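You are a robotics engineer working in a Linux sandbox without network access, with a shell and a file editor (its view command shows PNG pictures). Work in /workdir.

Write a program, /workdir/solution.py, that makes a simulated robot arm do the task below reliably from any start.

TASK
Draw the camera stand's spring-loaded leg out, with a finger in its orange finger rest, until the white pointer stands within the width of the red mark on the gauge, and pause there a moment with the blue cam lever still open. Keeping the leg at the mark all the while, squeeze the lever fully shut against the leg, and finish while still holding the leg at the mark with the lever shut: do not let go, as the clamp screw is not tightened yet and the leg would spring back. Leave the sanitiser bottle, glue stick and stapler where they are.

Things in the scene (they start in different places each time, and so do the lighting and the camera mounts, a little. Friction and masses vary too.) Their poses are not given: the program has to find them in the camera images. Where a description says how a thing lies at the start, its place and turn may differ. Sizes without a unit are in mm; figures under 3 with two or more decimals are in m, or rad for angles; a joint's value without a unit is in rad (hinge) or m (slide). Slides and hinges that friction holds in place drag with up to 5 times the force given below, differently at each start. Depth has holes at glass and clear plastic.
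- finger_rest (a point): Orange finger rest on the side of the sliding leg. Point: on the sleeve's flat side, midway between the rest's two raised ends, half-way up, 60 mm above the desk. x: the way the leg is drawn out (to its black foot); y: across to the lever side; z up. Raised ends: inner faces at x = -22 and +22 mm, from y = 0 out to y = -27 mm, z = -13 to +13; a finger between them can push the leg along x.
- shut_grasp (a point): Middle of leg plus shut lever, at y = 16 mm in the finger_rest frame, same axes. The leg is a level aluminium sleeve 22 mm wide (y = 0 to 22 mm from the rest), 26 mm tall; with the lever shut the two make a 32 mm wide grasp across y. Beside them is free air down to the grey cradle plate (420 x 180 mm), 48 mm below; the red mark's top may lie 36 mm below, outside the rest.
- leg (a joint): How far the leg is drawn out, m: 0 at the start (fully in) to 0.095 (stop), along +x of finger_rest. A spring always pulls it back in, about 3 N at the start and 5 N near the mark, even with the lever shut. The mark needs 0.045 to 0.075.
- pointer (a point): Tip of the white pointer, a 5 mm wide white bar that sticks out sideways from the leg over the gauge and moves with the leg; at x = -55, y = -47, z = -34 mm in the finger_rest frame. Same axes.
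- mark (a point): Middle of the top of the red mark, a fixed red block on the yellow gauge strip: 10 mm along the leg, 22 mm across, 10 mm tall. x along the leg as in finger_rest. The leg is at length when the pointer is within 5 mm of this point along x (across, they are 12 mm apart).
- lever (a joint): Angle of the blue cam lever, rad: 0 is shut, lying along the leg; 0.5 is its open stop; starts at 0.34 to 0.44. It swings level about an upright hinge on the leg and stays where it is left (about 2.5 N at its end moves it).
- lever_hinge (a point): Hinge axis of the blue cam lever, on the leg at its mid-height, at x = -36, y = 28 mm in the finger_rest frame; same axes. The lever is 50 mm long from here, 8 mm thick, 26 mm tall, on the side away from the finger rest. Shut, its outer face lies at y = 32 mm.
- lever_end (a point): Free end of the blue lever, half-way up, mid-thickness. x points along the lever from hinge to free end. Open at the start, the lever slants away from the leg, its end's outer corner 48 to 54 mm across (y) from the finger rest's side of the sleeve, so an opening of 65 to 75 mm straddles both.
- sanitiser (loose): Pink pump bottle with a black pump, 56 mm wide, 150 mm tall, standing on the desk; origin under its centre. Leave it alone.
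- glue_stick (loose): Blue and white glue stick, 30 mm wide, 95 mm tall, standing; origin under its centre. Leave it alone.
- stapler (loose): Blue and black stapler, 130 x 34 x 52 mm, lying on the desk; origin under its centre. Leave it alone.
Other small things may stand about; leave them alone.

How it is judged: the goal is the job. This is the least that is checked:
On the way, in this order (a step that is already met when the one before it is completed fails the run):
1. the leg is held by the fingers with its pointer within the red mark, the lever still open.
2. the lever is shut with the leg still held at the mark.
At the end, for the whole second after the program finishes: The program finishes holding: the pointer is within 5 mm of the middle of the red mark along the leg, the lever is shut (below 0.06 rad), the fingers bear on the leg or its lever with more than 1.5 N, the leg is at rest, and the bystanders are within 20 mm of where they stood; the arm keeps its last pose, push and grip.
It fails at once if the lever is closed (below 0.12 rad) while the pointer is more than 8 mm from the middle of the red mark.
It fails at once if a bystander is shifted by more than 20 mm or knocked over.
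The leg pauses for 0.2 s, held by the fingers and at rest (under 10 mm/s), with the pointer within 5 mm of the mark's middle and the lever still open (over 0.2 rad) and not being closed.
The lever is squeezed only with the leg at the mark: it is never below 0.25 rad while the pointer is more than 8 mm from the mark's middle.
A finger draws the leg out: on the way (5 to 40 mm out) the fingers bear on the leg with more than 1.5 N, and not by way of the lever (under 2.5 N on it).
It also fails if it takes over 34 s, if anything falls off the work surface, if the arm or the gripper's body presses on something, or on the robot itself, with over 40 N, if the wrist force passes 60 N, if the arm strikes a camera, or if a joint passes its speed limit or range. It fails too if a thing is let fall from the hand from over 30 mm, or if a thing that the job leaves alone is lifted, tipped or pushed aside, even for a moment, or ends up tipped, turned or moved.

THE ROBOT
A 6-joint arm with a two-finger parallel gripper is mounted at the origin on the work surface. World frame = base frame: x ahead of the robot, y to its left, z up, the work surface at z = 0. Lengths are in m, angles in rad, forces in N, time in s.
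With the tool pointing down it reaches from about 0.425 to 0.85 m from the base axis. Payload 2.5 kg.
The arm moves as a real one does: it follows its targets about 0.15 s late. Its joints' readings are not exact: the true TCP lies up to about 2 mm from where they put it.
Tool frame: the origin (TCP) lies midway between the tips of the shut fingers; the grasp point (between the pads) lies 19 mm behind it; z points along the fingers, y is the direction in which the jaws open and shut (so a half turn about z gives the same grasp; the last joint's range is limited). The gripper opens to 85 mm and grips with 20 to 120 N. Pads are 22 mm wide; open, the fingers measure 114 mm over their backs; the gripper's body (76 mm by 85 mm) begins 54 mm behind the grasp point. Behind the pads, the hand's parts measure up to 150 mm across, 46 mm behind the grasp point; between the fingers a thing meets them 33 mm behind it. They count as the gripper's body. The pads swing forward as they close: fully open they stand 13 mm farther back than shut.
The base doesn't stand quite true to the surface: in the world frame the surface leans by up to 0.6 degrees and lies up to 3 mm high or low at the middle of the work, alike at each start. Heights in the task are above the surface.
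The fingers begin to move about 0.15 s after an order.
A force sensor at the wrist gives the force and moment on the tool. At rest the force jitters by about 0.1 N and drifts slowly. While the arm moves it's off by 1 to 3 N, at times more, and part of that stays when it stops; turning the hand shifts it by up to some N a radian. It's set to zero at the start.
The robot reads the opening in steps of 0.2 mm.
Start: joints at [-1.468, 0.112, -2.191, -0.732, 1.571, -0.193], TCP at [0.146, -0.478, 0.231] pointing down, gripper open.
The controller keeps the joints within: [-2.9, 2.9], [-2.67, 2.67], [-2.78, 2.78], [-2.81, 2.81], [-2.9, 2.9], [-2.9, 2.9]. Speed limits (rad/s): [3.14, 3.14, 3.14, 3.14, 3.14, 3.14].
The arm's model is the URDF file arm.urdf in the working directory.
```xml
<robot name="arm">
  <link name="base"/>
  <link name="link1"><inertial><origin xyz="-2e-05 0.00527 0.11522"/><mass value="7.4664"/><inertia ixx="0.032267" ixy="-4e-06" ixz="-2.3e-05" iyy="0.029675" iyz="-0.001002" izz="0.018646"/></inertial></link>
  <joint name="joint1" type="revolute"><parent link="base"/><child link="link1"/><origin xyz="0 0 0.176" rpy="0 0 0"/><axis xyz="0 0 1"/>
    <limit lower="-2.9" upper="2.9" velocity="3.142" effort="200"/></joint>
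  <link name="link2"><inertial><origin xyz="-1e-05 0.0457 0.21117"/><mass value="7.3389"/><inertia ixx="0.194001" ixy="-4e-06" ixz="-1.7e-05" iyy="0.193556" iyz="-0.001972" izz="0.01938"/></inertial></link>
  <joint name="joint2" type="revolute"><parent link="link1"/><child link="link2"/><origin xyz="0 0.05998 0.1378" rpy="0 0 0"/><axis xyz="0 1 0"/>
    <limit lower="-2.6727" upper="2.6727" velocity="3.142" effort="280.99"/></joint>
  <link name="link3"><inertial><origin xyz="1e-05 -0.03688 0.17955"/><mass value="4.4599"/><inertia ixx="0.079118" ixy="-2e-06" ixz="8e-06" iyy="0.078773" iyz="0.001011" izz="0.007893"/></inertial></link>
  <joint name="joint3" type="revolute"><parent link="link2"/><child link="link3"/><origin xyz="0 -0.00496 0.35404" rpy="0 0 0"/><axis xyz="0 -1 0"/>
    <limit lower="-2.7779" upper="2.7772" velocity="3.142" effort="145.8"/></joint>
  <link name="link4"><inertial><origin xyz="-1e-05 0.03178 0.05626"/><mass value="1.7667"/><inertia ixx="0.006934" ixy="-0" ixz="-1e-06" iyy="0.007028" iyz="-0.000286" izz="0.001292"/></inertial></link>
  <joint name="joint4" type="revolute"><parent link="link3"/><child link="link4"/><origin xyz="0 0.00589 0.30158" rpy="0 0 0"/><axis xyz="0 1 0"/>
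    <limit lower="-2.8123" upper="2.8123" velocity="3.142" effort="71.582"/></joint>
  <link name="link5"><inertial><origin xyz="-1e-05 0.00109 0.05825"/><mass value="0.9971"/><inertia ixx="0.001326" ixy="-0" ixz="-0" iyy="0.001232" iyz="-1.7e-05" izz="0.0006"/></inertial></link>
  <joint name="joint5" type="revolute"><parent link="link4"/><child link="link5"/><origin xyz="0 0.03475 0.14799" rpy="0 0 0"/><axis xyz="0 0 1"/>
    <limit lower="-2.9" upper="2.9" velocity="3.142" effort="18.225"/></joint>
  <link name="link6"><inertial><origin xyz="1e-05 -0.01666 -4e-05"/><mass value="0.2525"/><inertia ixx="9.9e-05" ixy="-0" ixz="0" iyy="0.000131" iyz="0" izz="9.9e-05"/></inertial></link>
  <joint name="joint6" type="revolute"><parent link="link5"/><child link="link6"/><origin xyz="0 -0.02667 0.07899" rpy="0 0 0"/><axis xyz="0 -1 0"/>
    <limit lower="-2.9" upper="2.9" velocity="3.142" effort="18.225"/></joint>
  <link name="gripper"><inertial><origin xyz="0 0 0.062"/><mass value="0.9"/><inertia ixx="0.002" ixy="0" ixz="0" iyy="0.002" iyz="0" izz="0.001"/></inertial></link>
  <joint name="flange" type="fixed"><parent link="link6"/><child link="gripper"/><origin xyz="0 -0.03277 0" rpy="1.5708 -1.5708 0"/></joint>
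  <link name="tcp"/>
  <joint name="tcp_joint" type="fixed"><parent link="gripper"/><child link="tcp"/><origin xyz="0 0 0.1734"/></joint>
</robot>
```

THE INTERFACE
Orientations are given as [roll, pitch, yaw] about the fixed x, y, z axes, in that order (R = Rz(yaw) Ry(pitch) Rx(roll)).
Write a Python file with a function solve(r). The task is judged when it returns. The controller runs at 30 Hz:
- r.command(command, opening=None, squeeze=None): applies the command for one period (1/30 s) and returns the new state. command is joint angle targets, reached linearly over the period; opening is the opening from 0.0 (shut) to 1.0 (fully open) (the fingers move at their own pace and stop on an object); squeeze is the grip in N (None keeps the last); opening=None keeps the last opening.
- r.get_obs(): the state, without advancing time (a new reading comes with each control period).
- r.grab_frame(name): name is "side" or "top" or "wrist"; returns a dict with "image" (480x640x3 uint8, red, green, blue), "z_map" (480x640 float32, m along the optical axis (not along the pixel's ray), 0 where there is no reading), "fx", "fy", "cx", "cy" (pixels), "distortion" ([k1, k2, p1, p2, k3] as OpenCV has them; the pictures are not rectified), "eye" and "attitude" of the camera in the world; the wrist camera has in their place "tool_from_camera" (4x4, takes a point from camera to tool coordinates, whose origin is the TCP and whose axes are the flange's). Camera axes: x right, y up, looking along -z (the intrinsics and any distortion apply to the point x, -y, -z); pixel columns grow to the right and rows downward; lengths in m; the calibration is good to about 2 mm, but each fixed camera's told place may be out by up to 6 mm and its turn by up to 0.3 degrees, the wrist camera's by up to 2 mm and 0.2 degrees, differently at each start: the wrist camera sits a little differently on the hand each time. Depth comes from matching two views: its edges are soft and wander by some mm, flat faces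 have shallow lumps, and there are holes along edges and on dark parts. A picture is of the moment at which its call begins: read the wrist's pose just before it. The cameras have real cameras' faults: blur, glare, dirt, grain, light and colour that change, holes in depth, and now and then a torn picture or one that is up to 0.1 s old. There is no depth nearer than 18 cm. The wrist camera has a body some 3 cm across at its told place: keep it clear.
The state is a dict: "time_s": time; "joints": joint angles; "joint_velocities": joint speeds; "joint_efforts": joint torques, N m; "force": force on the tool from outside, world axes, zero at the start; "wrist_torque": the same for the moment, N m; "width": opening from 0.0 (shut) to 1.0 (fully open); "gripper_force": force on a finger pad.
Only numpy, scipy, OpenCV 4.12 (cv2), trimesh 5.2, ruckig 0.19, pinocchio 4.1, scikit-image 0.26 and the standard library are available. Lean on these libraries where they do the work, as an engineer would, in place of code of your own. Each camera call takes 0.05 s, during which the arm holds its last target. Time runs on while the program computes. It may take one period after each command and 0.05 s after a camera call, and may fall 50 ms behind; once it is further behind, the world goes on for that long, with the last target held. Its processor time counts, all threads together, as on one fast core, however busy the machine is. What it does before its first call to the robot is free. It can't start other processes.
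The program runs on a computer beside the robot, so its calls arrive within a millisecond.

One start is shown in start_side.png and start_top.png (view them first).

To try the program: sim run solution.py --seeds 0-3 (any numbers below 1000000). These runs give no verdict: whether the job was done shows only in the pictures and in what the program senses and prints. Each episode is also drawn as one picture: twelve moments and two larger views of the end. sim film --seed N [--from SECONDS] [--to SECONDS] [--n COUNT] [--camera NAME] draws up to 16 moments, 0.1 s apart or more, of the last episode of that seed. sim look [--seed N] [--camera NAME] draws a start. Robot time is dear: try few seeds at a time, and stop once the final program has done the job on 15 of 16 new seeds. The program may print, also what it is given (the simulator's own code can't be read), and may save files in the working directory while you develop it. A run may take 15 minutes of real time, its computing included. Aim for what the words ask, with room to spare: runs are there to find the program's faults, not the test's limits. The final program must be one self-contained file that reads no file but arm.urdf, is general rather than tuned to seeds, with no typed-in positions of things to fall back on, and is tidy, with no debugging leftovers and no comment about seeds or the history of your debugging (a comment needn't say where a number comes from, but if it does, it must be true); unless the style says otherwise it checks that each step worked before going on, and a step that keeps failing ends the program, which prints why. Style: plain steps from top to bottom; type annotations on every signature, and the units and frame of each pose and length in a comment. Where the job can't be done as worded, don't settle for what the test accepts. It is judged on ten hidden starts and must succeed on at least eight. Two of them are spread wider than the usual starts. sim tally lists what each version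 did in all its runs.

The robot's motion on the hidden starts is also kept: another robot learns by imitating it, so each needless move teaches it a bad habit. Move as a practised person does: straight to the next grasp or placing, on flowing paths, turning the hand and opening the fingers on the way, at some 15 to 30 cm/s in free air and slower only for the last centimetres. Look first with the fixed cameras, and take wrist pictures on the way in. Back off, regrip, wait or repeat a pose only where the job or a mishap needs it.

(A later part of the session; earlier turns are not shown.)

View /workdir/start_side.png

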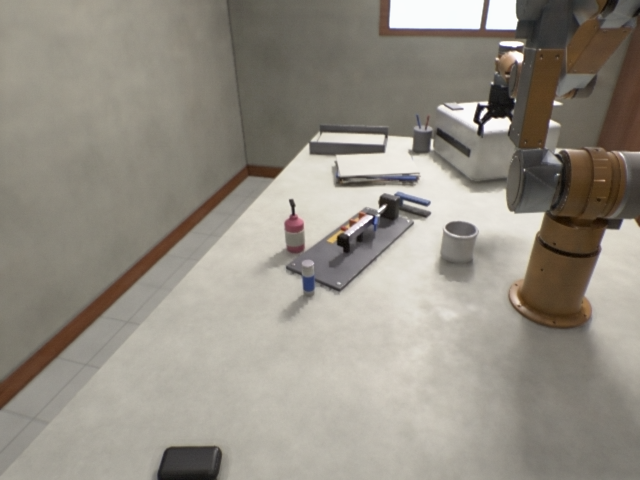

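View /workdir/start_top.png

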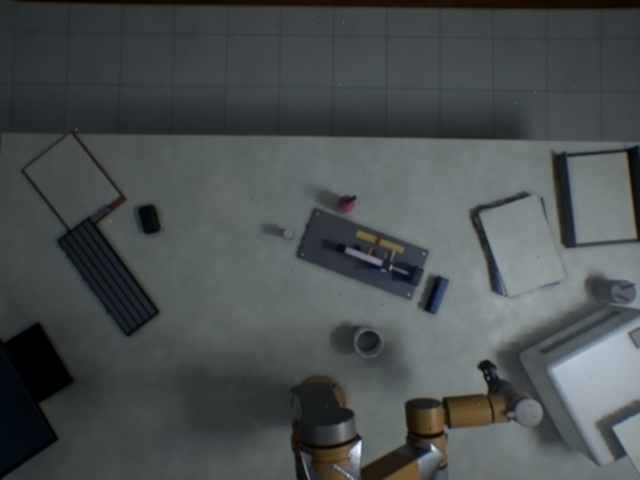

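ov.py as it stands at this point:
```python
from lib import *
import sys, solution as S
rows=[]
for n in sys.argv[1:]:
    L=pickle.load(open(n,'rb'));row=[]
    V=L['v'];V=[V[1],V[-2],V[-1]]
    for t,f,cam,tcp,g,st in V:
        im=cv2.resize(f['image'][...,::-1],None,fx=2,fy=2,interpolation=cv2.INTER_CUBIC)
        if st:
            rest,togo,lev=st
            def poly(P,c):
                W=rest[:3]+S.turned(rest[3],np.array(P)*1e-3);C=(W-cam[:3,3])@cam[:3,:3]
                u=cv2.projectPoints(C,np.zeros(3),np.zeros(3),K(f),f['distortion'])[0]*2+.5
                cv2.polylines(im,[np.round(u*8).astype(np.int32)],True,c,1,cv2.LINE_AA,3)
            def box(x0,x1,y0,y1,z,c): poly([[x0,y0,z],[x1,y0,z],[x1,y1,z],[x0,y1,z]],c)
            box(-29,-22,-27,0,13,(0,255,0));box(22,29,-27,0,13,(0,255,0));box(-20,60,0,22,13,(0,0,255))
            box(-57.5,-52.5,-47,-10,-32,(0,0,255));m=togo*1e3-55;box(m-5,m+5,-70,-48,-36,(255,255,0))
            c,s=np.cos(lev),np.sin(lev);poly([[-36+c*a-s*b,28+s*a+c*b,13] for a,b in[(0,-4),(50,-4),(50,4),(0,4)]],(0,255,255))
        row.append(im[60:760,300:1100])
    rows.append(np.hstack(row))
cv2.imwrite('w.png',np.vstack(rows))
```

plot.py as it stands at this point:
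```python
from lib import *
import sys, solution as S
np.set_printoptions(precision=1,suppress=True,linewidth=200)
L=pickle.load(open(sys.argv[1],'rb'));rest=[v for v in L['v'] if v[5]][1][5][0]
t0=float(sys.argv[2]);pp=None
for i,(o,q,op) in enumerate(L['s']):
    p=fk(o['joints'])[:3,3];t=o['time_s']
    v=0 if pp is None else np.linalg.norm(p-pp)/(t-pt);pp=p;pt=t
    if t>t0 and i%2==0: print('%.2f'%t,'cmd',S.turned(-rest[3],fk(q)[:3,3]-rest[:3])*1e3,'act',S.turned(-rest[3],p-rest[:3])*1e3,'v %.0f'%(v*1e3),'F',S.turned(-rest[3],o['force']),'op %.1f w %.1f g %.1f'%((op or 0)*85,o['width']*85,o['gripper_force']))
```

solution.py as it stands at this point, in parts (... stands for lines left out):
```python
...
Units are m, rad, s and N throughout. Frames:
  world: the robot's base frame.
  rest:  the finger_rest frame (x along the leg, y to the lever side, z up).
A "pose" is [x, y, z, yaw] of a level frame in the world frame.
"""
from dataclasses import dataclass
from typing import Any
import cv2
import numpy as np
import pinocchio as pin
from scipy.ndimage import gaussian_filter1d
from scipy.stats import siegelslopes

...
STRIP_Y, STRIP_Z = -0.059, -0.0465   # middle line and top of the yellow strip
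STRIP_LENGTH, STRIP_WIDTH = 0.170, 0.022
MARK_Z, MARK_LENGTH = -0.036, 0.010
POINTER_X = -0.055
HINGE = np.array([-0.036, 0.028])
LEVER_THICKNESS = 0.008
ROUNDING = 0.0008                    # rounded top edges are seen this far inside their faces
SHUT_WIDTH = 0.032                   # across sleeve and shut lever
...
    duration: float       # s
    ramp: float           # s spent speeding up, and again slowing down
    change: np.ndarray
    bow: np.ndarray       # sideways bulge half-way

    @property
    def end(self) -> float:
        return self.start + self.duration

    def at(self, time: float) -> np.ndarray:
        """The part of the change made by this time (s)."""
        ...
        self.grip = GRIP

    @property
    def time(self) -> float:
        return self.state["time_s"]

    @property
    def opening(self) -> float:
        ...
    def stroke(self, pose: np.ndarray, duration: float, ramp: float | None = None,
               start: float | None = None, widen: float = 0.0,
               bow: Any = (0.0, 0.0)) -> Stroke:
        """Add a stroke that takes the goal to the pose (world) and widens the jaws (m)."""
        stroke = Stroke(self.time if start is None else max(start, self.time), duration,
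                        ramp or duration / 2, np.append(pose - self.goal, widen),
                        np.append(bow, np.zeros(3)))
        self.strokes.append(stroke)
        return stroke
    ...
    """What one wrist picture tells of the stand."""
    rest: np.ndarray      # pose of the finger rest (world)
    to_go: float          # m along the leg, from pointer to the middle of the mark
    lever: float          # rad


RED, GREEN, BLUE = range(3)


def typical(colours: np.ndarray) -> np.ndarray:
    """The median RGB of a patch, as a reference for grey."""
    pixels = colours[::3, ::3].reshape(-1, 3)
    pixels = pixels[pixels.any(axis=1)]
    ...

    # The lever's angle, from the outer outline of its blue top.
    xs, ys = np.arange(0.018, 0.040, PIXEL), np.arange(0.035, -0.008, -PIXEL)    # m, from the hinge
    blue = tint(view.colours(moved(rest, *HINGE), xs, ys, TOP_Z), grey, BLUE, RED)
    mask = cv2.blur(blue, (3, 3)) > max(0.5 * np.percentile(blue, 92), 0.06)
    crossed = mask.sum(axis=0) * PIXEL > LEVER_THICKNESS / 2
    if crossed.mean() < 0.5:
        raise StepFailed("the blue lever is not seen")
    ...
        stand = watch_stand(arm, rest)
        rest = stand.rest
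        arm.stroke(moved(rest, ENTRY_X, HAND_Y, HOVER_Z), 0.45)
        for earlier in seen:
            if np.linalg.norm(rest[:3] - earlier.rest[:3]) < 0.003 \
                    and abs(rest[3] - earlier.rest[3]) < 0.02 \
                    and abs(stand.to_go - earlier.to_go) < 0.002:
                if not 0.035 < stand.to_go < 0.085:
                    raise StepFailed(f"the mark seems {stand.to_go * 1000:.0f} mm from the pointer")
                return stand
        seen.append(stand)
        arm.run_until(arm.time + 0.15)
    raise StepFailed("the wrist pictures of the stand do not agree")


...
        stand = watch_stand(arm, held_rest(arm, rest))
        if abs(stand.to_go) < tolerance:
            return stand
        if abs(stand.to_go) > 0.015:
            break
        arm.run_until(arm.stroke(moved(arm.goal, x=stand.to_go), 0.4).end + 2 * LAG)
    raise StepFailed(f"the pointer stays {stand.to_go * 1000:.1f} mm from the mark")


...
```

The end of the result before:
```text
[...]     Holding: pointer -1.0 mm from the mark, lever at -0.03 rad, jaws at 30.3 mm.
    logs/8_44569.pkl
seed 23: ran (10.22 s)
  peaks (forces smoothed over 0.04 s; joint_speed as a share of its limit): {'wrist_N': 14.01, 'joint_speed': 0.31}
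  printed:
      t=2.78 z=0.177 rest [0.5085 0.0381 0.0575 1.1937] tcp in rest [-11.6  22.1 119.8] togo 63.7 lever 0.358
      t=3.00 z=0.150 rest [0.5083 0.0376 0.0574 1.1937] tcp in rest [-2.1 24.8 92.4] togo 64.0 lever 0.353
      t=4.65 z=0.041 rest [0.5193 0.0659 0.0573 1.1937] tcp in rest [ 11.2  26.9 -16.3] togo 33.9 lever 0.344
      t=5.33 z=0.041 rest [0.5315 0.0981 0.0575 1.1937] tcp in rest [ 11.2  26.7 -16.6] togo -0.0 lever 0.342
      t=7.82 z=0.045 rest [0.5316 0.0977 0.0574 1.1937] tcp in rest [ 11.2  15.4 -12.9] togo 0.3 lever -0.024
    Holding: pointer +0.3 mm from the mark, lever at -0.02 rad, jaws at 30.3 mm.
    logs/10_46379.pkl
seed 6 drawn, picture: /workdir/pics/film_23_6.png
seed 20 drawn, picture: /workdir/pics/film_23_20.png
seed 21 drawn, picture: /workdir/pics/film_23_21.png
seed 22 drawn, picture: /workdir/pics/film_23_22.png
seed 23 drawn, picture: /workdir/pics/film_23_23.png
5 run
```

```bash
cd /workdir; python3 ov.py logs/9_* logs/7_*; python3 plot.py logs/7_* 6.2 | head -26
```

View /workdir/w.png

```text
6.22 cmd [ 76.4  22.7 -14.4] act [ 76.6  25.6 -16.9] v 13 F [-6.  -3.6  2.1] op 53.2 w 59.9 g 2.4
6.28 cmd [ 76.4  21.8 -13.9] act [ 76.6  24.8 -16.5] v 13 F [-5.8 -3.8  1.6] op 50.3 w 56.9 g 2.4
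6.35 cmd [ 76.4  20.8 -13.4] act [ 76.6  24.  -16.2] v 14 F [-5.7 -3.9  1. ] op 47.3 w 53.8 g 2.3
6.42 cmd [ 76.4  19.9 -12.9] act [ 76.9  24.  -16. ] v 12 F [-6.4  2.8  7.2] op 44.3 w 51.0 g 9.0
6.48 cmd [ 76.4  18.9 -12.5] act [ 77.   23.  -15.5] v 18 F [-5.  -0.3  4.1] op 41.3 w 48.1 g 12.7
6.55 cmd [ 76.4  18.  -12. ] act [ 76.8  21.9 -15. ] v 17 F [-5.3 -1.3  0.9] op 38.4 w 45.1 g 11.8
6.62 cmd [ 76.4  17.2 -11.6] act [ 76.6  21.  -14.5] v 17 F [-4.8 -1.  -1.2] op 35.9 w 42.0 g 10.9
6.68 cmd [ 76.4  16.6 -11.3] act [ 76.1  19.7 -14. ] v 23 F [-4.6 -6.8 -8.4] op 34.0 w 39.2 g 12.9
6.75 cmd [ 76.4  16.2 -11.2] act [ 75.5  18.4 -13.7] v 20 F [ -4.9 -11.  -13.5] op 32.8 w 36.6 g 15.3
6.82 cmd [ 76.4  16.1 -11.1] act [ 75.1  17.4 -13.4] v 15 F [ -4.7 -14.1 -16.3] op 31.8 w 34.6 g 16.2
6.88 cmd [ 76.4  15.8 -11.3] act [ 74.8  16.8 -13.3] v 10 F [ -4.5 -15.5 -17.1] op 30.3 w 33.3 g 16.3
6.95 cmd [ 76.4  15.6 -11.5] act [ 74.7  16.3 -13.2] v 7 F [ -4.8 -16.5 -18.2] op 27.6 w 32.2 g 16.7
7.02 cmd [ 76.4  15.4 -11.7] act [ 74.5  15.7 -13.1] v 8 F [ -4.4 -17.6 -18.8] op 23.6 w 31.1 g 29.4
7.08 cmd [ 76.4  15.1 -11.9] act [ 74.5  15.5 -13. ] v 1 F [ -5.2 -15.8 -17.8] op 18.7 w 30.3 g 43.4
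7.15 cmd [ 76.4  14.9 -12.1] act [ 74.6  15.5 -13. ] v 1 F [ -5.7 -13.1 -16. ] op 13.3 w 30.3 g 43.1
7.22 cmd [ 76.4  14.8 -12.2] act [ 74.7  15.5 -13. ] v 4 F [ -5.7 -10.5 -13.6] op 8.4 w 30.3 g 43.0
7.28 cmd [ 76.4  14.7 -12.4] act [ 75.   15.4 -13. ] v 4 F [ -5.6  -8.  -10.8] op 4.4 w 30.3 g 42.8
7.35 cmd [ 76.4  14.7 -12.5] act [ 75.1  15.4 -13. ] v 3 F [-6.  -5.7 -7.9] op 1.7 w 30.3 g 42.6
7.42 cmd [ 76.4  14.7 -12.6] act [ 75.3  15.4 -13.1] v 2 F [-5.9 -4.1 -5.5] op 0.4 w 30.3 g 42.5
7.48 cmd [ 76.4  14.7 -12.7] act [ 75.4  15.4 -13.1] v 2 F [-5.9 -3.  -3.9] op 0.0 w 30.3 g 42.4
7.55 cmd [ 76.4  14.7 -12.7] act [ 75.4  15.3 -13.1] v 1 F [-6.  -2.1 -2.5] op 0.0 w 30.3 g 42.3
7.62 cmd [ 76.4  14.7 -12.8] act [ 75.5  15.3 -13.1] v 1 F [-6.  -1.6 -1.7] op 0.0 w 30.3 g 42.3
7.73 cmd [ 76.4  14.7 -12.8] act [ 75.5  15.3 -13.1] v 0 F [-5.9 -1.  -0.6] op 0.0 w 30.3 g 42.2
7.80 cmd [ 76.4  14.7 -12.8] act [ 75.5  15.3 -13.1] v 0 F [-6.2 -0.6  0.1] op 0.0 w 30.3 g 42.2
7.87 cmd [ 76.4  14.7 -12.8] act [ 75.6  15.3 -13.1] v 1 F [-5.8 -0.5  0.1] op 0.0 w 30.3 g 42.2
7.93 cmd [ 76.4  14.7 -12.8] act [ 75.6  15.3 -13.1] v 1 F [-5.9 -0.3  0.5] op 0.0 w 30.3 g 42.1
```

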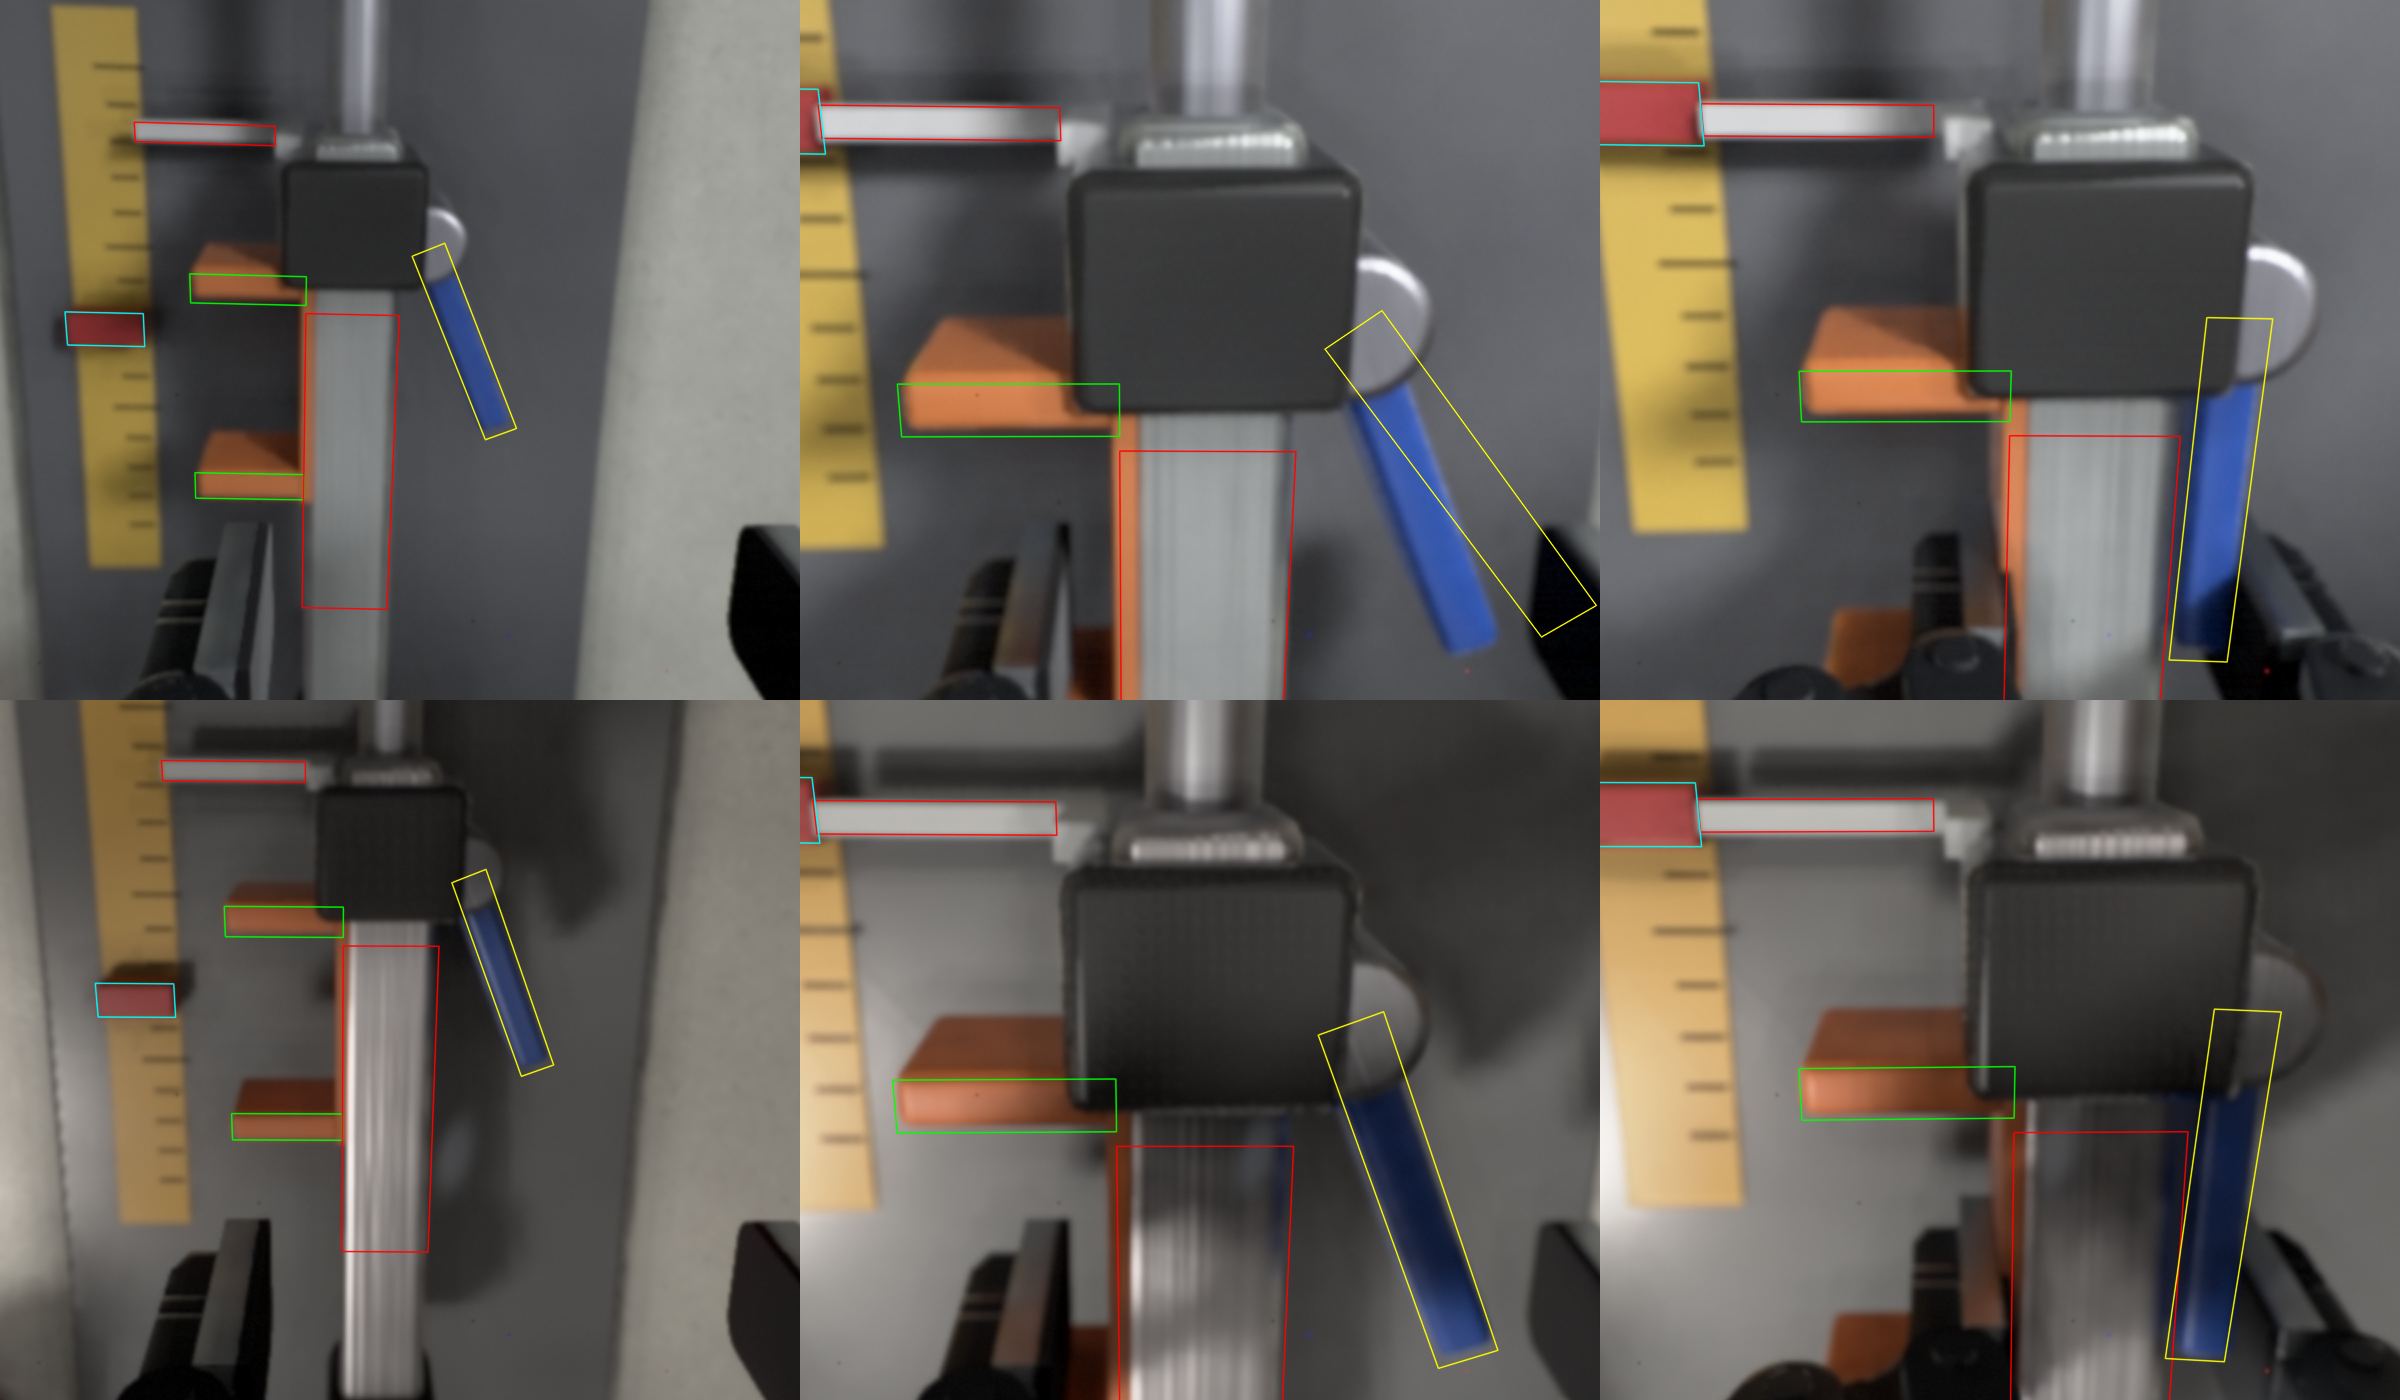

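```bash
cd /workdir; python3 - <<'E'
s=open('solution.py').read()
def rep(a,b):
    global s
    assert a in s,a
    s=s.replace(a,b)
rep('''    blue = tint(view.colours(moved(rest, *HINGE), xs, ys, TOP_Z), grey, BLUE, RED)
    mask = cv2.blur(blue, (3, 3)) > max(0.5 * np.percentile(blue, 92), 0.06)
''','''    colours = cv2.blur(view.colours(moved(rest, *HINGE), xs, ys, TOP_Z), (3, 3))
    blue = tint(colours, grey, BLUE, RED) * (colours[..., BLUE] > 0.25 * grey[BLUE])    # not black
    blobs = label(blue > max(0.5 * np.percentile(blue, 92), 0.06))[0]
    mask = blobs == 1 + np.argmax(np.bincount(blobs.ravel(), minlength=2)[1:])
''')
rep("import gaussian_filter1d","import gaussian_filter1d, label")
rep('''        for earlier in seen:
            if np.linalg.norm(rest[:3] - earlier.rest[:3]) < 0.003 \\
                    and abs(rest[3] - earlier.rest[3]) < 0.02 \\
                    and abs(stand.to_go - earlier.to_go) < 0.002:
                if not 0.035 < stand.to_go < 0.085:
                    raise StepFailed(f"the mark seems {stand.to_go * 1000:.0f} mm from the pointer")
                return stand
''','''        if 0.02 < stand.to_go < LEG_TRAVEL and any(stand.agrees(earlier) for earlier in seen):
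            return stand
''')
rep('"the wrist pictures of the stand do not agree"','"the wrist pictures do not agree on the rest and the mark"')
rep("POINTER_X = -0.055\n","POINTER_X = -0.055\nLEG_TRAVEL = 0.095\n")
rep('''    lever: float          # rad
''','''    lever: float          # rad

    def agrees(self, other: "Stand") -> bool:
        """Whether both tell the same; a stale or torn picture does not."""
        return bool(np.linalg.norm(self.rest[:3] - other.rest[:3]) < 0.003
                    and abs(self.rest[3] - other.rest[3]) < 0.02
                    and abs(self.to_go - other.to_go) < 0.002)
''')
rep('''        if abs(stand.to_go) > 0.015:
            break
        arm.run_until(arm.stroke(moved(arm.goal, x=stand.to_go), 0.4).end + 2 * LAG)
''','''        if not watch_stand(arm, stand.rest).agrees(stand):
            continue
        if abs(stand.to_go) > 0.015:
            break
        arm.run_until(arm.stroke(moved(arm.goal, x=stand.to_go), 0.4).end + 2 * LAG)
''')
rep('''    def time(self) -> float:
''','''    def time(self) -> float:
        """Time of the last reading (s)."""
''')
rep('''    def end(self) -> float:
''','''    def end(self) -> float:
        """Time at which the stroke is done (s)."""
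''')
rep("# sideways bulge half-way","# m, world: sideways bulge half-way")
rep('''        """Add a stroke that takes the goal to the pose (world) and widens the jaws (m)."""''','''        """Add a stroke that takes the goal to the pose (world) and widens the jaws (m).

        Times are in s; the bow is the path's bulge half-way (m, world x and y).
        """''')
rep('''A "pose" is [x, y, z, yaw] of a level frame in the world frame.
''','''A "pose" is [x, y, z, yaw] of a level frame in the world frame. Sampling grids (xs, ys) are in m,
in the frame of the pose they are passed with.
''')
open('solution.py','w').write(s)
E
python3 off2.py | head -15; cat solution.py
```

```text
logs/0_45869.pkl ['-0.7/5.6 L0.38', '-0.8/5.4 L0.37', '0.6/6.7 L0.35', '0.1/5.8 L0.36', '0.1/5.8 L-0.02']
logs/10_46379.pkl ['0.3/6.4 L0.36', '-0.1/6.2 L0.35', '0.7/6.6 L0.34', '0.4/6.0 L0.34', '0.3/5.8 L-0.02']
logs/1_44110.pkl ['-0.5/5.3 L0.44', '-0.6/5.2 L0.44', '0.8/6.1 L0.42', '0.5/5.3 L0.42', '0.3/5.2 L-0.02']
logs/2_47824.pkl ['-0.2/5.5 L0.43', '-0.4/5.5 L0.43', '0.6/6.3 L0.42', '0.0/5.4 L0.43', '-0.0/5.3 L-0.01']
logs/3_45869.pkl ['-0.7/5.6 L0.38', '-0.7/5.4 L0.37', '0.6/6.6 L0.36', '0.2/5.8 L0.35', '0.2/5.8 L0.35', '0.0/5.8 L-0.01']
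logs/4_45250.pkl ['0.2/5.1 L0.38', '-0.2/5.3 L0.38', '1.2/5.9 L0.36', '0.7/5.3 L0.38', '0.5/5.3 L-0.03']
logs/5_47307.pkl ['0.2/5.6 L0.43', '-0.1/5.5 L0.42', '0.8/6.5 L0.42', '0.5/5.5 L0.42', '0.4/5.6 L0.42', '0.3/5.6 L-0.06']
logs/6_47824.pkl ['-0.3/5.5 L0.43', '-0.4/5.6 L0.43', '0.6/6.3 L0.42', '-0.1/5.4 L0.43', '0.0/5.2 L-0.01']
logs/7_47298.pkl ['0.3/5.3 L0.38', '-0.3/5.2 L0.38', '0.7/5.9 L0.36', '0.2/5.2 L0.37', '0.3/5.2 L-0.06']
logs/8_44569.pkl ['-0.2/5.3 L0.41', '-0.2/5.4 L0.40', '0.3/5.8 L0.38', '0.1/5.3 L0.38', '0.0/5.2 L-0.03']
logs/9_47344.pkl ['-0.4/5.6 L0.42', '-0.5/5.6 L0.41', '0.4/6.0 L0.40', '0.1/5.4 L0.40', '-0.1/5.5 L-0.01']
454 [[0.0001 0.0001 0.0001 0.0017 0.0001 0.0039]
 [0.0006 0.0005 0.0009 0.0094 0.0013 0.0322]
 [0.0027 0.0062 0.0016 0.01   0.0083 0.0896]] [('logs/10_46379.pkl', 7.8, 'the gauge strip is not seen'), ('logs/3_45869.pkl', 4.5, 'the gauge strip is not seen')]
[0.0102108  0.01141404 0.00501555 0.03256487]
"""Draw the camera stand's leg out to the red mark, pause, squeeze the lever shut and hold.

Units are m, rad, s and N throughout. Frames:
  world: the robot's base frame.
  rest:  the finger_rest frame (x along the leg, y to the lever side, z up).
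A "pose" is [x, y, z, yaw] of a level frame in the world frame. Sampling grids (xs, ys) are in m,
in the frame of the pose they are passed with.
"""
from dataclasses import dataclass
from typing import Any

import cv2
import numpy as np
import pinocchio as pin
from scipy.ndimage import gaussian_filter1d, label
from scipy.stats import siegelslopes

# The stand (m, rest frame).
REST_HEIGHT = 0.060                  # origin above the desk
TOP_Z = 0.013                        # top of sleeve, raised ends and lever
END_X = 0.022                        # inner faces of the raised ends, at plus and minus this
SLEEVE_Y = 0.011                     # middle of the sleeve
PLATE_Z = -0.048
STRIP_Y, STRIP_Z = -0.059, -0.0465   # middle line and top of the yellow strip
STRIP_LENGTH, STRIP_WIDTH = 0.170, 0.022
MARK_Z, MARK_LENGTH = -0.036, 0.010
POINTER_X = -0.055
LEG_TRAVEL = 0.095
HINGE = np.array([-0.036, 0.028])
LEVER_THICKNESS = 0.008
ROUNDING = 0.0008                    # rounded top edges are seen this far inside their faces
SHUT_WIDTH = 0.032                   # across sleeve and shut lever

# The hand (m; places are of the TCP in the rest frame).
FULL_OPENING = 0.085
PAD_WIDTH = 0.022
STRADDLE = 0.070                     # opening that clears sleeve and open lever
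FINGER_GAP = 0.007                   # between sleeve and the finger in the rest
HAND_Y = STRADDLE / 2 - FINGER_GAP
ENTRY_X = 0.002                      # pad clear of both raised ends
PUSH_X = END_X - PAD_WIDTH / 2       # pad against the front raised end
HOVER_Z = 0.040                      # fingertips well above the stand
WORK_Z = -0.017                      # pads beside the sleeve
PAD_SWING = 0.006                    # the pads come forward by this as they close on the lever
SHORTFALL = 0.001                    # the loaded arm stops about this far short of its target
GRIP, FIRM_GRIP = 40.0, 90.0         # N

PERIOD = 1 / 30                      # s
LAG = 0.15                           # s, of arm and fingers behind their orders
PIXEL = 0.0005                       # m per cell of a rectified wrist picture


class StepFailed(Exception):
    """A step did not work; the message says why."""


def turned(yaw: float, offset: Any) -> np.ndarray:
    """World components (m) of offsets (m, ... x 3) given in a level frame with this yaw."""
    return np.asarray(offset) @ pin.utils.rotate("z", yaw).T


def moved(pose: np.ndarray, x: float = 0.0, y: float = 0.0, z: float = 0.0,
          yaw: float = 0.0) -> np.ndarray:
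    """The pose (world) shifted (m) along its own axes, then turned (rad)."""
    return pose + np.append(turned(pose[3], [x, y, z]), yaw)


def along(pose: np.ndarray, point: np.ndarray) -> float:
    """The x coordinate (m) of a world point in the pose's frame."""
    return float((point[:3] - pose[:3]) @ turned(pose[3], [1.0, 0.0, 0.0]))


# ---------------------------------------------------------------- motion

@dataclass
class Stroke:
    """One smooth change of [x, y, z (m, TCP in world), heading (rad), opening (m)]."""
    start: float          # s
    duration: float       # s
    ramp: float           # s spent speeding up, and again slowing down
    change: np.ndarray
    bow: np.ndarray       # m, world: sideways bulge half-way

    @property
    def end(self) -> float:
        """Time at which the stroke is done (s)."""
        return self.start + self.duration

    def at(self, time: float) -> np.ndarray:
        """The part of the change made by this time (s)."""
        def run_up(t: float) -> float:
            rising = np.clip(t, 0.0, self.ramp)
            return (rising - self.ramp / np.pi * np.sin(np.pi * rising / self.ramp)) / 2 \
                + max(t - self.ramp, 0.0)

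        span = self.duration - self.ramp
        share = (run_up(time - self.start) - run_up(time - self.start - span)) / span
        return self.change * share + self.bow * 4 * share * (1 - share)


class Arm:
    """Moves the downward-pointing hand along a sum of overlapping strokes.

    The heading is the yaw of the tool's -x axis. With the heading along the leg, the jaws
    close across it and the wrist camera looks down on the pointer.
    """

    def __init__(self, robot: Any) -> None:
        self.model = pin.buildModelFromUrdf("arm.urdf")
        self.data = self.model.createData()
        self.tcp_frame = self.model.getFrameId("tcp")
        self.robot = robot
        self.state = robot.get_obs()
        self.joints = np.array(self.state["joints"])
        tool = self.tool()
        self.origin = np.append(tool[:3, 3], [np.arctan2(-tool[1, 0], -tool[0, 0]), FULL_OPENING])
        self.strokes: list[Stroke] = []
        self.grip = GRIP

    @property
    def time(self) -> float:
        """Time of the last reading (s)."""
        return self.state["time_s"]

    @property
    def opening(self) -> float:
        """Measured opening (m)."""
        return self.state["width"] * FULL_OPENING

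    @property
    def goal(self) -> np.ndarray:
        """The hand's pose (world) once all strokes are done."""
        return (self.origin + sum(stroke.change for stroke in self.strokes))[:4]

    def forward(self, joints: np.ndarray) -> np.ndarray:
        """World from tool (4 x 4, m) at these joint angles."""
        pin.framesForwardKinematics(self.model, self.data, joints)
        return self.data.oMf[self.tcp_frame].homogeneous

    def tool(self) -> np.ndarray:
        """Measured world from tool (4 x 4, m)."""
        return self.forward(np.array(self.state["joints"]))

    def inverse(self, pose: np.ndarray) -> np.ndarray:
        """Joint angles, near the last ones, that put the hand at the pose (world)."""
        attitude = pin.rpy.rpyToMatrix(np.pi, 0.0, pose[3] - np.pi)
        joints = self.joints.copy()
        for _ in range(12):
            tool = self.forward(joints)
            error = np.append(pose[:3] - tool[:3, 3], pin.log3(attitude @ tool[:3, :3].T))
            if np.abs(error).max() < 1e-6 and np.all(np.abs(joints) < self.model.upperPositionLimit):
                return joints
            jacobian = pin.computeFrameJacobian(self.model, self.data, joints, self.tcp_frame,
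                                                pin.LOCAL_WORLD_ALIGNED)
            joints += np.linalg.lstsq(jacobian, error, rcond=None)[0]
        raise StepFailed(f"the hand cannot reach {pose.round(3)}")

    def stroke(self, pose: np.ndarray, duration: float, ramp: float | None = None,
               start: float | None = None, widen: float = 0.0,
               bow: Any = (0.0, 0.0)) -> Stroke:
        """Add a stroke that takes the goal to the pose (world) and widens the jaws (m).

        Times are in s; the bow is the path's bulge half-way (m, world x and y).
        """
        stroke = Stroke(self.time if start is None else max(start, self.time), duration,
                        ramp or duration / 2, np.append(pose - self.goal, widen),
                        np.append(bow, np.zeros(3)))
        self.strokes.append(stroke)
        return stroke

    def target(self, time: float) -> np.ndarray:
        """[x, y, z, heading, opening] (world) ordered for this time (s)."""
        return self.origin + sum(stroke.at(time) for stroke in self.strokes)

    def halt(self) -> None:
        """Drop all strokes and stay where the hand is."""
        self.origin = np.append(self.tool()[:3, 3], self.target(self.time)[3:])
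        self.strokes = []

    def tick(self) -> None:
        """Follow the strokes for one control period."""
        target = self.target(self.time + PERIOD)
        self.joints = self.inverse(target[:4])
        opening = float(np.clip(target[4] / FULL_OPENING, 0.0, 1.0))
        self.state = self.robot.command(self.joints, opening=opening, squeeze=self.grip)

    def run_until(self, time: float) -> None:
        """Follow the strokes until this time (s), for one period at least."""
        self.tick()
        while self.time < time:
            self.tick()

    def look(self, camera: str) -> "View":
        """Take a picture and place it in the world."""
        tool = self.tool()
        frame = self.robot.grab_frame(camera)
        self.state = self.robot.get_obs()
        if camera == "wrist":
            place = tool @ frame["tool_from_camera"]
        else:
            place = pin.SE3(pin.rpy.rpyToMatrix(np.array(frame["attitude"])),
                            np.array(frame["eye"])).homogeneous
        return View(frame, place @ np.diag([1.0, -1.0, -1.0, 1.0]), tool[:3, 3])


# ---------------------------------------------------------------- vision

@dataclass
class View:
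    """A picture, with the places of camera and hand when it was taken."""
    frame: dict
    camera: np.ndarray    # world from camera (4 x 4, m; OpenCV axes)
    tcp: np.ndarray       # m, world

    def lookup(self, pose: np.ndarray, xs: np.ndarray, ys: np.ndarray,
               z: float) -> tuple[np.ndarray, np.ndarray, np.ndarray]:
        """Pixel columns, rows and depths (m) of a level grid (m, in the pose's frame)."""
        frame = self.frame
        grid = np.zeros((4, 3))
        grid[:3, 0] = turned(pose[3], [xs[1] - xs[0], 0.0, 0.0])
        grid[:3, 1] = turned(pose[3], [0.0, ys[1] - ys[0], 0.0])
        grid[:, 2] = np.append(moved(pose, xs[0], ys[0], z)[:3], 1.0)
        to_camera = (np.linalg.inv(self.camera) @ grid)[:3]
        lens = np.array([[frame["fx"], 0, frame["cx"]], [0, frame["fy"], frame["cy"]], [0, 0, 1]])
        columns, rows = cv2.initUndistortRectifyMap(
            lens, np.array(frame["distortion"]), np.linalg.inv(to_camera), np.eye(3),
            (len(xs), len(ys)), cv2.CV_32FC1)
        per_x, per_y, first = to_camera[2]
        return columns, rows, first + per_x * np.arange(len(xs)) + per_y * np.arange(len(ys))[:, None]

    def colours(self, pose: np.ndarray, xs: np.ndarray, ys: np.ndarray, z: float) -> np.ndarray:
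        """RGB seen at a level grid (m, in the pose's frame), indexed [y, x]."""
        columns, rows, _ = self.lookup(pose, xs, ys, z)
        return cv2.remap(self.frame["image"], columns, rows, cv2.INTER_LINEAR).astype(np.float32)

    def height(self, pose: np.ndarray, xs: np.ndarray, ys: np.ndarray, z: float) -> float:
        """Median height (m, pose's frame) of what is seen at a level grid; nan without depth."""
        columns, rows, expected = self.lookup(pose, xs, ys, z)
        depth = cv2.remap(self.frame["z_map"], columns, rows, cv2.INTER_NEAREST)
        if np.mean(depth > 0) < 0.2:
            return float("nan")
        eye = self.camera[2, 3] - pose[2]
        return float(eye + (z - eye) * np.median((depth / expected)[depth > 0]))


@dataclass
class Stand:
    """What one wrist picture tells of the stand."""
    rest: np.ndarray      # pose of the finger rest (world)
    to_go: float          # m along the leg, from pointer to the middle of the mark
    lever: float          # rad

    def agrees(self, other: "Stand") -> bool:
        """Whether both tell the same; a stale or torn picture does not."""
        return bool(np.linalg.norm(self.rest[:3] - other.rest[:3]) < 0.003
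                    and abs(self.rest[3] - other.rest[3]) < 0.02
                    and abs(self.to_go - other.to_go) < 0.002)


RED, GREEN, BLUE = range(3)


def typical(colours: np.ndarray) -> np.ndarray:
    """The median RGB of a patch, as a reference for grey."""
    pixels = colours[::3, ::3].reshape(-1, 3)
    pixels = pixels[pixels.any(axis=1)]
    if not len(pixels):
        raise StepFailed("the stand is not in the picture")
    return np.maximum(np.median(pixels, axis=0), 1.0)


def tint(colours: np.ndarray, grey: np.ndarray, more: int, less: int) -> np.ndarray:
    """How far one channel exceeds another, whatever the light's strength and colour."""
    high, low = colours[..., more] / grey[more], colours[..., less] / grey[less]
    return (high - low) / (high + low + 0.2)


def falling_edge(xs: np.ndarray, profile: np.ndarray, name: str) -> float:
    """Where (m, as xs) a tint profile falls most steeply."""
    slope = gaussian_filter1d(profile, 2.0, order=1, mode="nearest")
    steepest = int(np.argmin(slope))
    if slope[steepest] > -0.008 or not 3 <= steepest < len(xs) - 3:
        raise StepFailed(f"the {name} is not seen")
    near = slice(steepest - 3, steepest + 4)
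    return float(np.average(xs[near], weights=np.minimum(slope[near], 0.0) ** 2))


def find_stand(view: View) -> np.ndarray:
    """Rough pose of the finger rest (world): a yellow strip with the raised leg beside it."""
    cell = 0.002
    xs, ys = np.arange(0.2, 1.0, cell), np.arange(-0.6, 0.6, cell)    # m, world
    colours = view.colours(np.zeros(4), xs, ys, REST_HEIGHT + STRIP_Z)
    colours = cv2.GaussianBlur(colours, (0, 0), 1.0)
    grey = typical(colours)
    warm = tint(colours, grey, RED, BLUE)    # the strip and the mark on it alike
    leg_xs, leg_ys = np.arange(-0.04, 0.09, cell), SLEEVE_Y + np.arange(-0.006, 0.007, cell)
    disc = cv2.getStructuringElement(cv2.MORPH_ELLIPSE, (7, 7))    # wider than the raised ends
    found = []
    for level in np.geomspace(0.05, 0.4, 10):
        mask = cv2.morphologyEx((warm > level).astype(np.uint8), cv2.MORPH_OPEN, disc)
        for outline in cv2.findContours(mask, cv2.RETR_EXTERNAL, cv2.CHAIN_APPROX_NONE)[0]:
            (column, row), sides, _ = cv2.minAreaRect(outline)
            misfit = abs(max(sides) * cell - STRIP_LENGTH) + abs(min(sides) * cell - STRIP_WIDTH)
            if misfit > 0.04:
                continue
            dx, dy = cv2.fitLine(outline, cv2.DIST_L2, 0, 0.01, 0.01)[:2, 0]
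            for yaw in (np.arctan2(dy, dx), np.arctan2(-dy, -dx)):
                strip = np.array([xs[0] + column * cell, ys[0] + row * cell, REST_HEIGHT, yaw])
                rest = moved(strip, y=-STRIP_Y)
                if abs(view.height(rest, leg_xs, leg_ys, TOP_Z) - TOP_Z) < 0.025:
                    found.append((misfit, rest))
    if not found:
        raise StepFailed("no yellow gauge with a leg beside it is seen")
    return min(found, key=lambda candidate: candidate[0])[1]


def measure_stand(view: View, guess: np.ndarray) -> Stand:
    """Measure the stand in a wrist picture, given the rest's pose (world) to some 20 mm."""
    # Height, from the bare plate on the lever side; too near for depth, the guess stands.
    plate = view.height(guess, np.arange(-0.06, 0.06, 0.002), np.arange(0.04, 0.08, 0.002), PLATE_Z)
    if abs(plate - PLATE_Z) > 0.025:
        raise StepFailed("the cradle plate is not where it should be")
    rest = guess if np.isnan(plate) else moved(guess, z=plate - PLATE_Z)

    # Direction and sideways place, from the middle line of the strip.
    xs, ys = np.arange(-0.15, 0.10, PIXEL), STRIP_Y + np.arange(-0.035, 0.035, PIXEL)
    colours = view.colours(rest, xs, ys, STRIP_Z)
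    grey = typical(view.colours(rest, xs[::8], np.arange(-0.045, 0.08, 0.002), PLATE_Z))
    yellow = cv2.blur(tint(colours, grey, GREEN, BLUE), (9, 3))
    mask = (yellow > max(0.5 * np.percentile(yellow, 93), 0.05)).astype(np.uint8)
    mask = cv2.morphologyEx(mask, cv2.MORPH_OPEN, np.ones((33, 1)))
    whole = np.flatnonzero(np.abs(mask.sum(axis=0) * PIXEL - STRIP_WIDTH) < 0.003)[::3]
    if len(whole) * 3 * PIXEL < 0.04:
        raise StepFailed("the gauge strip is not seen")
    slope, middle = siegelslopes(ys @ mask[:, whole] / mask[:, whole].sum(axis=0), xs[whole])
    rest = moved(moved(rest, y=middle, yaw=np.arctan(slope)), y=-STRIP_Y)

    # Place along the leg, from the inner face of the rear raised end. The camera looks from
    # behind, so the forward edges of this and of the mark are clean outlines of their tops.
    xs = -END_X + np.arange(-0.025, 0.025, PIXEL)
    colours = view.colours(rest, xs, np.arange(-0.023, -0.010, PIXEL), TOP_Z)
    orange = tint(colours, grey, RED, BLUE).mean(axis=0)
    rest = moved(rest, x=falling_edge(xs, orange, "finger rest") + ROUNDING + END_X)

    xs = POINTER_X + np.arange(-0.02, 0.11, PIXEL)
    colours = view.colours(rest, xs, STRIP_Y + np.arange(-0.007, 0.004, PIXEL), MARK_Z)
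    red = tint(colours, grey, RED, GREEN).mean(axis=0)
    mark = falling_edge(xs, red, "red mark") - MARK_LENGTH / 2

    # The lever's angle, from the outer outline of its blue top.
    xs, ys = np.arange(0.018, 0.040, PIXEL), np.arange(0.035, -0.008, -PIXEL)    # m, from the hinge
    colours = cv2.blur(view.colours(moved(rest, *HINGE), xs, ys, TOP_Z), (3, 3))
    blue = tint(colours, grey, BLUE, RED) * (colours[..., BLUE] > 0.25 * grey[BLUE])    # not black
    blobs = label(blue > max(0.5 * np.percentile(blue, 92), 0.06))[0]
    mask = blobs == 1 + np.argmax(np.bincount(blobs.ravel(), minlength=2)[1:])
    crossed = mask.sum(axis=0) * PIXEL > LEVER_THICKNESS / 2
    if crossed.mean() < 0.5:
        raise StepFailed("the blue lever is not seen")
    x, y = xs[crossed], ys[mask.argmax(axis=0)[crossed]] + ROUNDING
    lever = float(np.median(np.arctan2(y, x) - np.arcsin(LEVER_THICKNESS / 2 / np.hypot(x, y))))
    return Stand(rest, mark - POINTER_X, lever)


def watch_stand(arm: Arm, guess: np.ndarray) -> Stand:
    """Measure the stand near the guessed rest pose (world), with new pictures if one is poor."""
    for _ in range(4):
        try:
            return measure_stand(arm.look("wrist"), guess)
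        except StepFailed as failure:
            reason = failure
            arm.run_until(arm.time + 0.1)
    raise reason


# ---------------------------------------------------------------- steps

def locate(arm: Arm) -> np.ndarray:
    """Rough pose of the finger rest (world) from the fixed cameras."""
    for camera in ("top", "top", "side", "top", "side"):
        try:
            rest = find_stand(arm.look(camera))
        except StepFailed as failure:
            reason = failure
            continue
        # Of the yaws a full turn apart, take the one nearest the middle of the wrist's range.
        middle = np.arctan2(rest[1], rest[0]) + np.pi
        rest[3] = middle + (rest[3] - middle + np.pi) % (2 * np.pi) - np.pi
        return rest
    raise reason


def swing_over(arm: Arm, rest: np.ndarray) -> None:
    """Swing about the base to the rest (pose, world) and begin to come down over it."""
    start, hover = arm.goal, moved(rest, ENTRY_X, HAND_Y, HOVER_Z)
    over = np.array([hover[0], hover[1], start[2], hover[3]])
    half_way = (start[:2] + over[:2]) / 2
    radius = min(np.linalg.norm(start[:2]), np.linalg.norm(over[:2]))
    bow = half_way * max(radius / np.linalg.norm(half_way) - 1, 0.0)    # m, away from the base
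    speed, turn_rate, ramp = 0.29, 1.2, 0.7                             # m/s, rad/s, s
    travel = max(np.linalg.norm(over[:2] - start[:2]) / speed, abs(over[3] - start[3]) / turn_rate, ramp)
    swing = arm.stroke(over, travel + ramp, ramp, widen=STRADDLE - FULL_OPENING, bow=bow)
    arm.stroke(hover, 1.4, 0.45, start=swing.end - 0.85)
    arm.run_until(swing.end - 0.12)


def line_up(arm: Arm, rest: np.ndarray) -> Stand:
    """Steer over the rest (rough pose, world) by wrist pictures, until two of them agree."""
    seen: list[Stand] = []
    for _ in range(8):
        stand = watch_stand(arm, rest)
        rest = stand.rest
        arm.stroke(moved(rest, ENTRY_X, HAND_Y, HOVER_Z), 0.45)
        if 0.02 < stand.to_go < LEG_TRAVEL and any(stand.agrees(earlier) for earlier in seen):
            return stand
        seen.append(stand)
        arm.run_until(arm.time + 0.15)
    raise StepFailed("the wrist pictures do not agree on the rest and the mark")


def enter_rest(arm: Arm, rest: np.ndarray) -> Stand:
    """Lower one finger into the rest (rough pose, world) and the other outside the open lever."""
    for _ in range(3):
        stand = line_up(arm, rest)
        rest = stand.rest
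        free_force = arm.state["force"][2]
        lower = arm.stroke(moved(rest, ENTRY_X, HAND_Y, WORK_Z), 0.95, 0.4)
        arm.stroke(moved(rest, PUSH_X, HAND_Y, WORK_Z), 0.6, start=lower.end - 0.35)
        while arm.state["force"][2] - free_force < 12.0:
            if arm.time > lower.end - 0.12:
                return stand
            arm.tick()
        arm.halt()
        arm.run_until(arm.stroke(moved(rest, ENTRY_X, HAND_Y, HOVER_Z), 0.6).end + LAG)
    raise StepFailed("the fingers meet something on the way into the finger rest")


def held_rest(arm: Arm, rest: np.ndarray) -> np.ndarray:
    """Where the rest (first pose, world) should be now, with the finger pushing it (world)."""
    return moved(rest, x=along(rest, arm.tool()[:3, 3]) - PUSH_X)


def draw_leg(arm: Arm, stand: Stand) -> None:
    """Push the rest's front end until the pointer reaches the mark."""
    draw = arm.stroke(moved(stand.rest, PUSH_X + stand.to_go + SHORTFALL, HAND_Y, WORK_Z), 1.3, 0.5)
    arm.run_until(draw.start + 0.75)

    # Half-way, see that the leg follows and just where the finger bears, and aim by that.
    expected = held_rest(arm, stand.rest)
    try:
        behind = -along(expected, measure_stand(arm.look("wrist"), expected).rest)
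    except StepFailed:
        behind = 0.0    # the check at the mark makes up for a poor picture
    if abs(behind) < 0.006:
        arm.stroke(moved(arm.goal, x=behind), 0.45)
    arm.run_until(draw.end + LAG)


def hold_at_mark(arm: Arm, rest: np.ndarray, tolerance: float) -> Stand:
    """See that the pointer is within the tolerance (m) of the mark's middle; nudge it if not."""
    for _ in range(4):
        stand = watch_stand(arm, held_rest(arm, rest))
        if abs(stand.to_go) < tolerance:
            return stand
        if not watch_stand(arm, stand.rest).agrees(stand):
            continue
        if abs(stand.to_go) > 0.015:
            break
        arm.run_until(arm.stroke(moved(arm.goal, x=stand.to_go), 0.4).end + 2 * LAG)
    raise StepFailed(f"the pointer stays {stand.to_go * 1000:.1f} mm from the mark")


def squeeze_lever(arm: Arm) -> None:
    """Close the jaws while the hand shifts across, so that one finger stays in the rest."""
    heading, first_force = arm.goal[3], np.array(arm.state["force"])
    close = arm.stroke(moved(arm.goal, y=SHUT_WIDTH / 2 - HAND_Y, z=PAD_SWING), 1.3, 0.45,
                       widen=SHUT_WIDTH - STRADDLE)
    arm.stroke(arm.goal, 0.8, start=close.end - 0.2, widen=-SHUT_WIDTH)
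    compliance = np.array([0.0, 0.0003, 0.00015])    # m/s per N, rest axes
    while True:
        # Yield across and upward, so that the fingers squeeze the leg without leaning on it.
        dead_band = 12.0 if arm.time < close.end - 0.1 else 3.0    # N; sliding pads drag
        push = turned(-heading, arm.state["force"] - first_force)
        excess = np.clip(push - np.clip(push, -dead_band, dead_band), -20.0, 20.0)
        arm.origin[:3] += turned(heading, excess * compliance * PERIOD)
        arm.tick()

        overdue = arm.time - close.end
        shut = abs(arm.opening - SHUT_WIDTH + 0.002) < 0.0025    # the pads give by some 2 mm
        gripped = shut and arm.state["gripper_force"] > GRIP / 2
        if gripped and overdue > 0.5 and (np.abs(excess[1:]).max() < 4.0 or overdue > 1.5):
            return
        if not shut and overdue > 0.6:
            arm.grip = min(arm.grip + 2.0, FIRM_GRIP)
        if overdue > 3.0:
            raise StepFailed(f"the jaws stop at {arm.opening * 1000:.1f} mm, not on the shut lever")


def solve(r: Any) -> None:
    """Do the job from top to bottom; a step that keeps failing ends it."""
    arm = Arm(r)
    try:
        rough_rest = locate(arm)
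        swing_over(arm, rough_rest)
        stand = enter_rest(arm, rough_rest)
        draw_leg(arm, stand)

        paused = hold_at_mark(arm, stand.rest, tolerance=0.002)
        if paused.lever < 0.25:
            raise StepFailed("the lever is not open at the pause")
        arm.run_until(arm.time + 0.3)

        squeeze_lever(arm)
        held = hold_at_mark(arm, stand.rest, tolerance=0.003)
        if held.lever > 0.06:
            raise StepFailed(f"the lever still stands at {held.lever:.2f} rad")
        print(f"Holding: pointer {held.to_go * 1000:+.1f} mm from the mark, lever at "
              f"{held.lever:.2f} rad, jaws at {arm.opening * 1000:.1f} mm.")
    except StepFailed as failure:
        print(f"Stopped: {failure}.")
```

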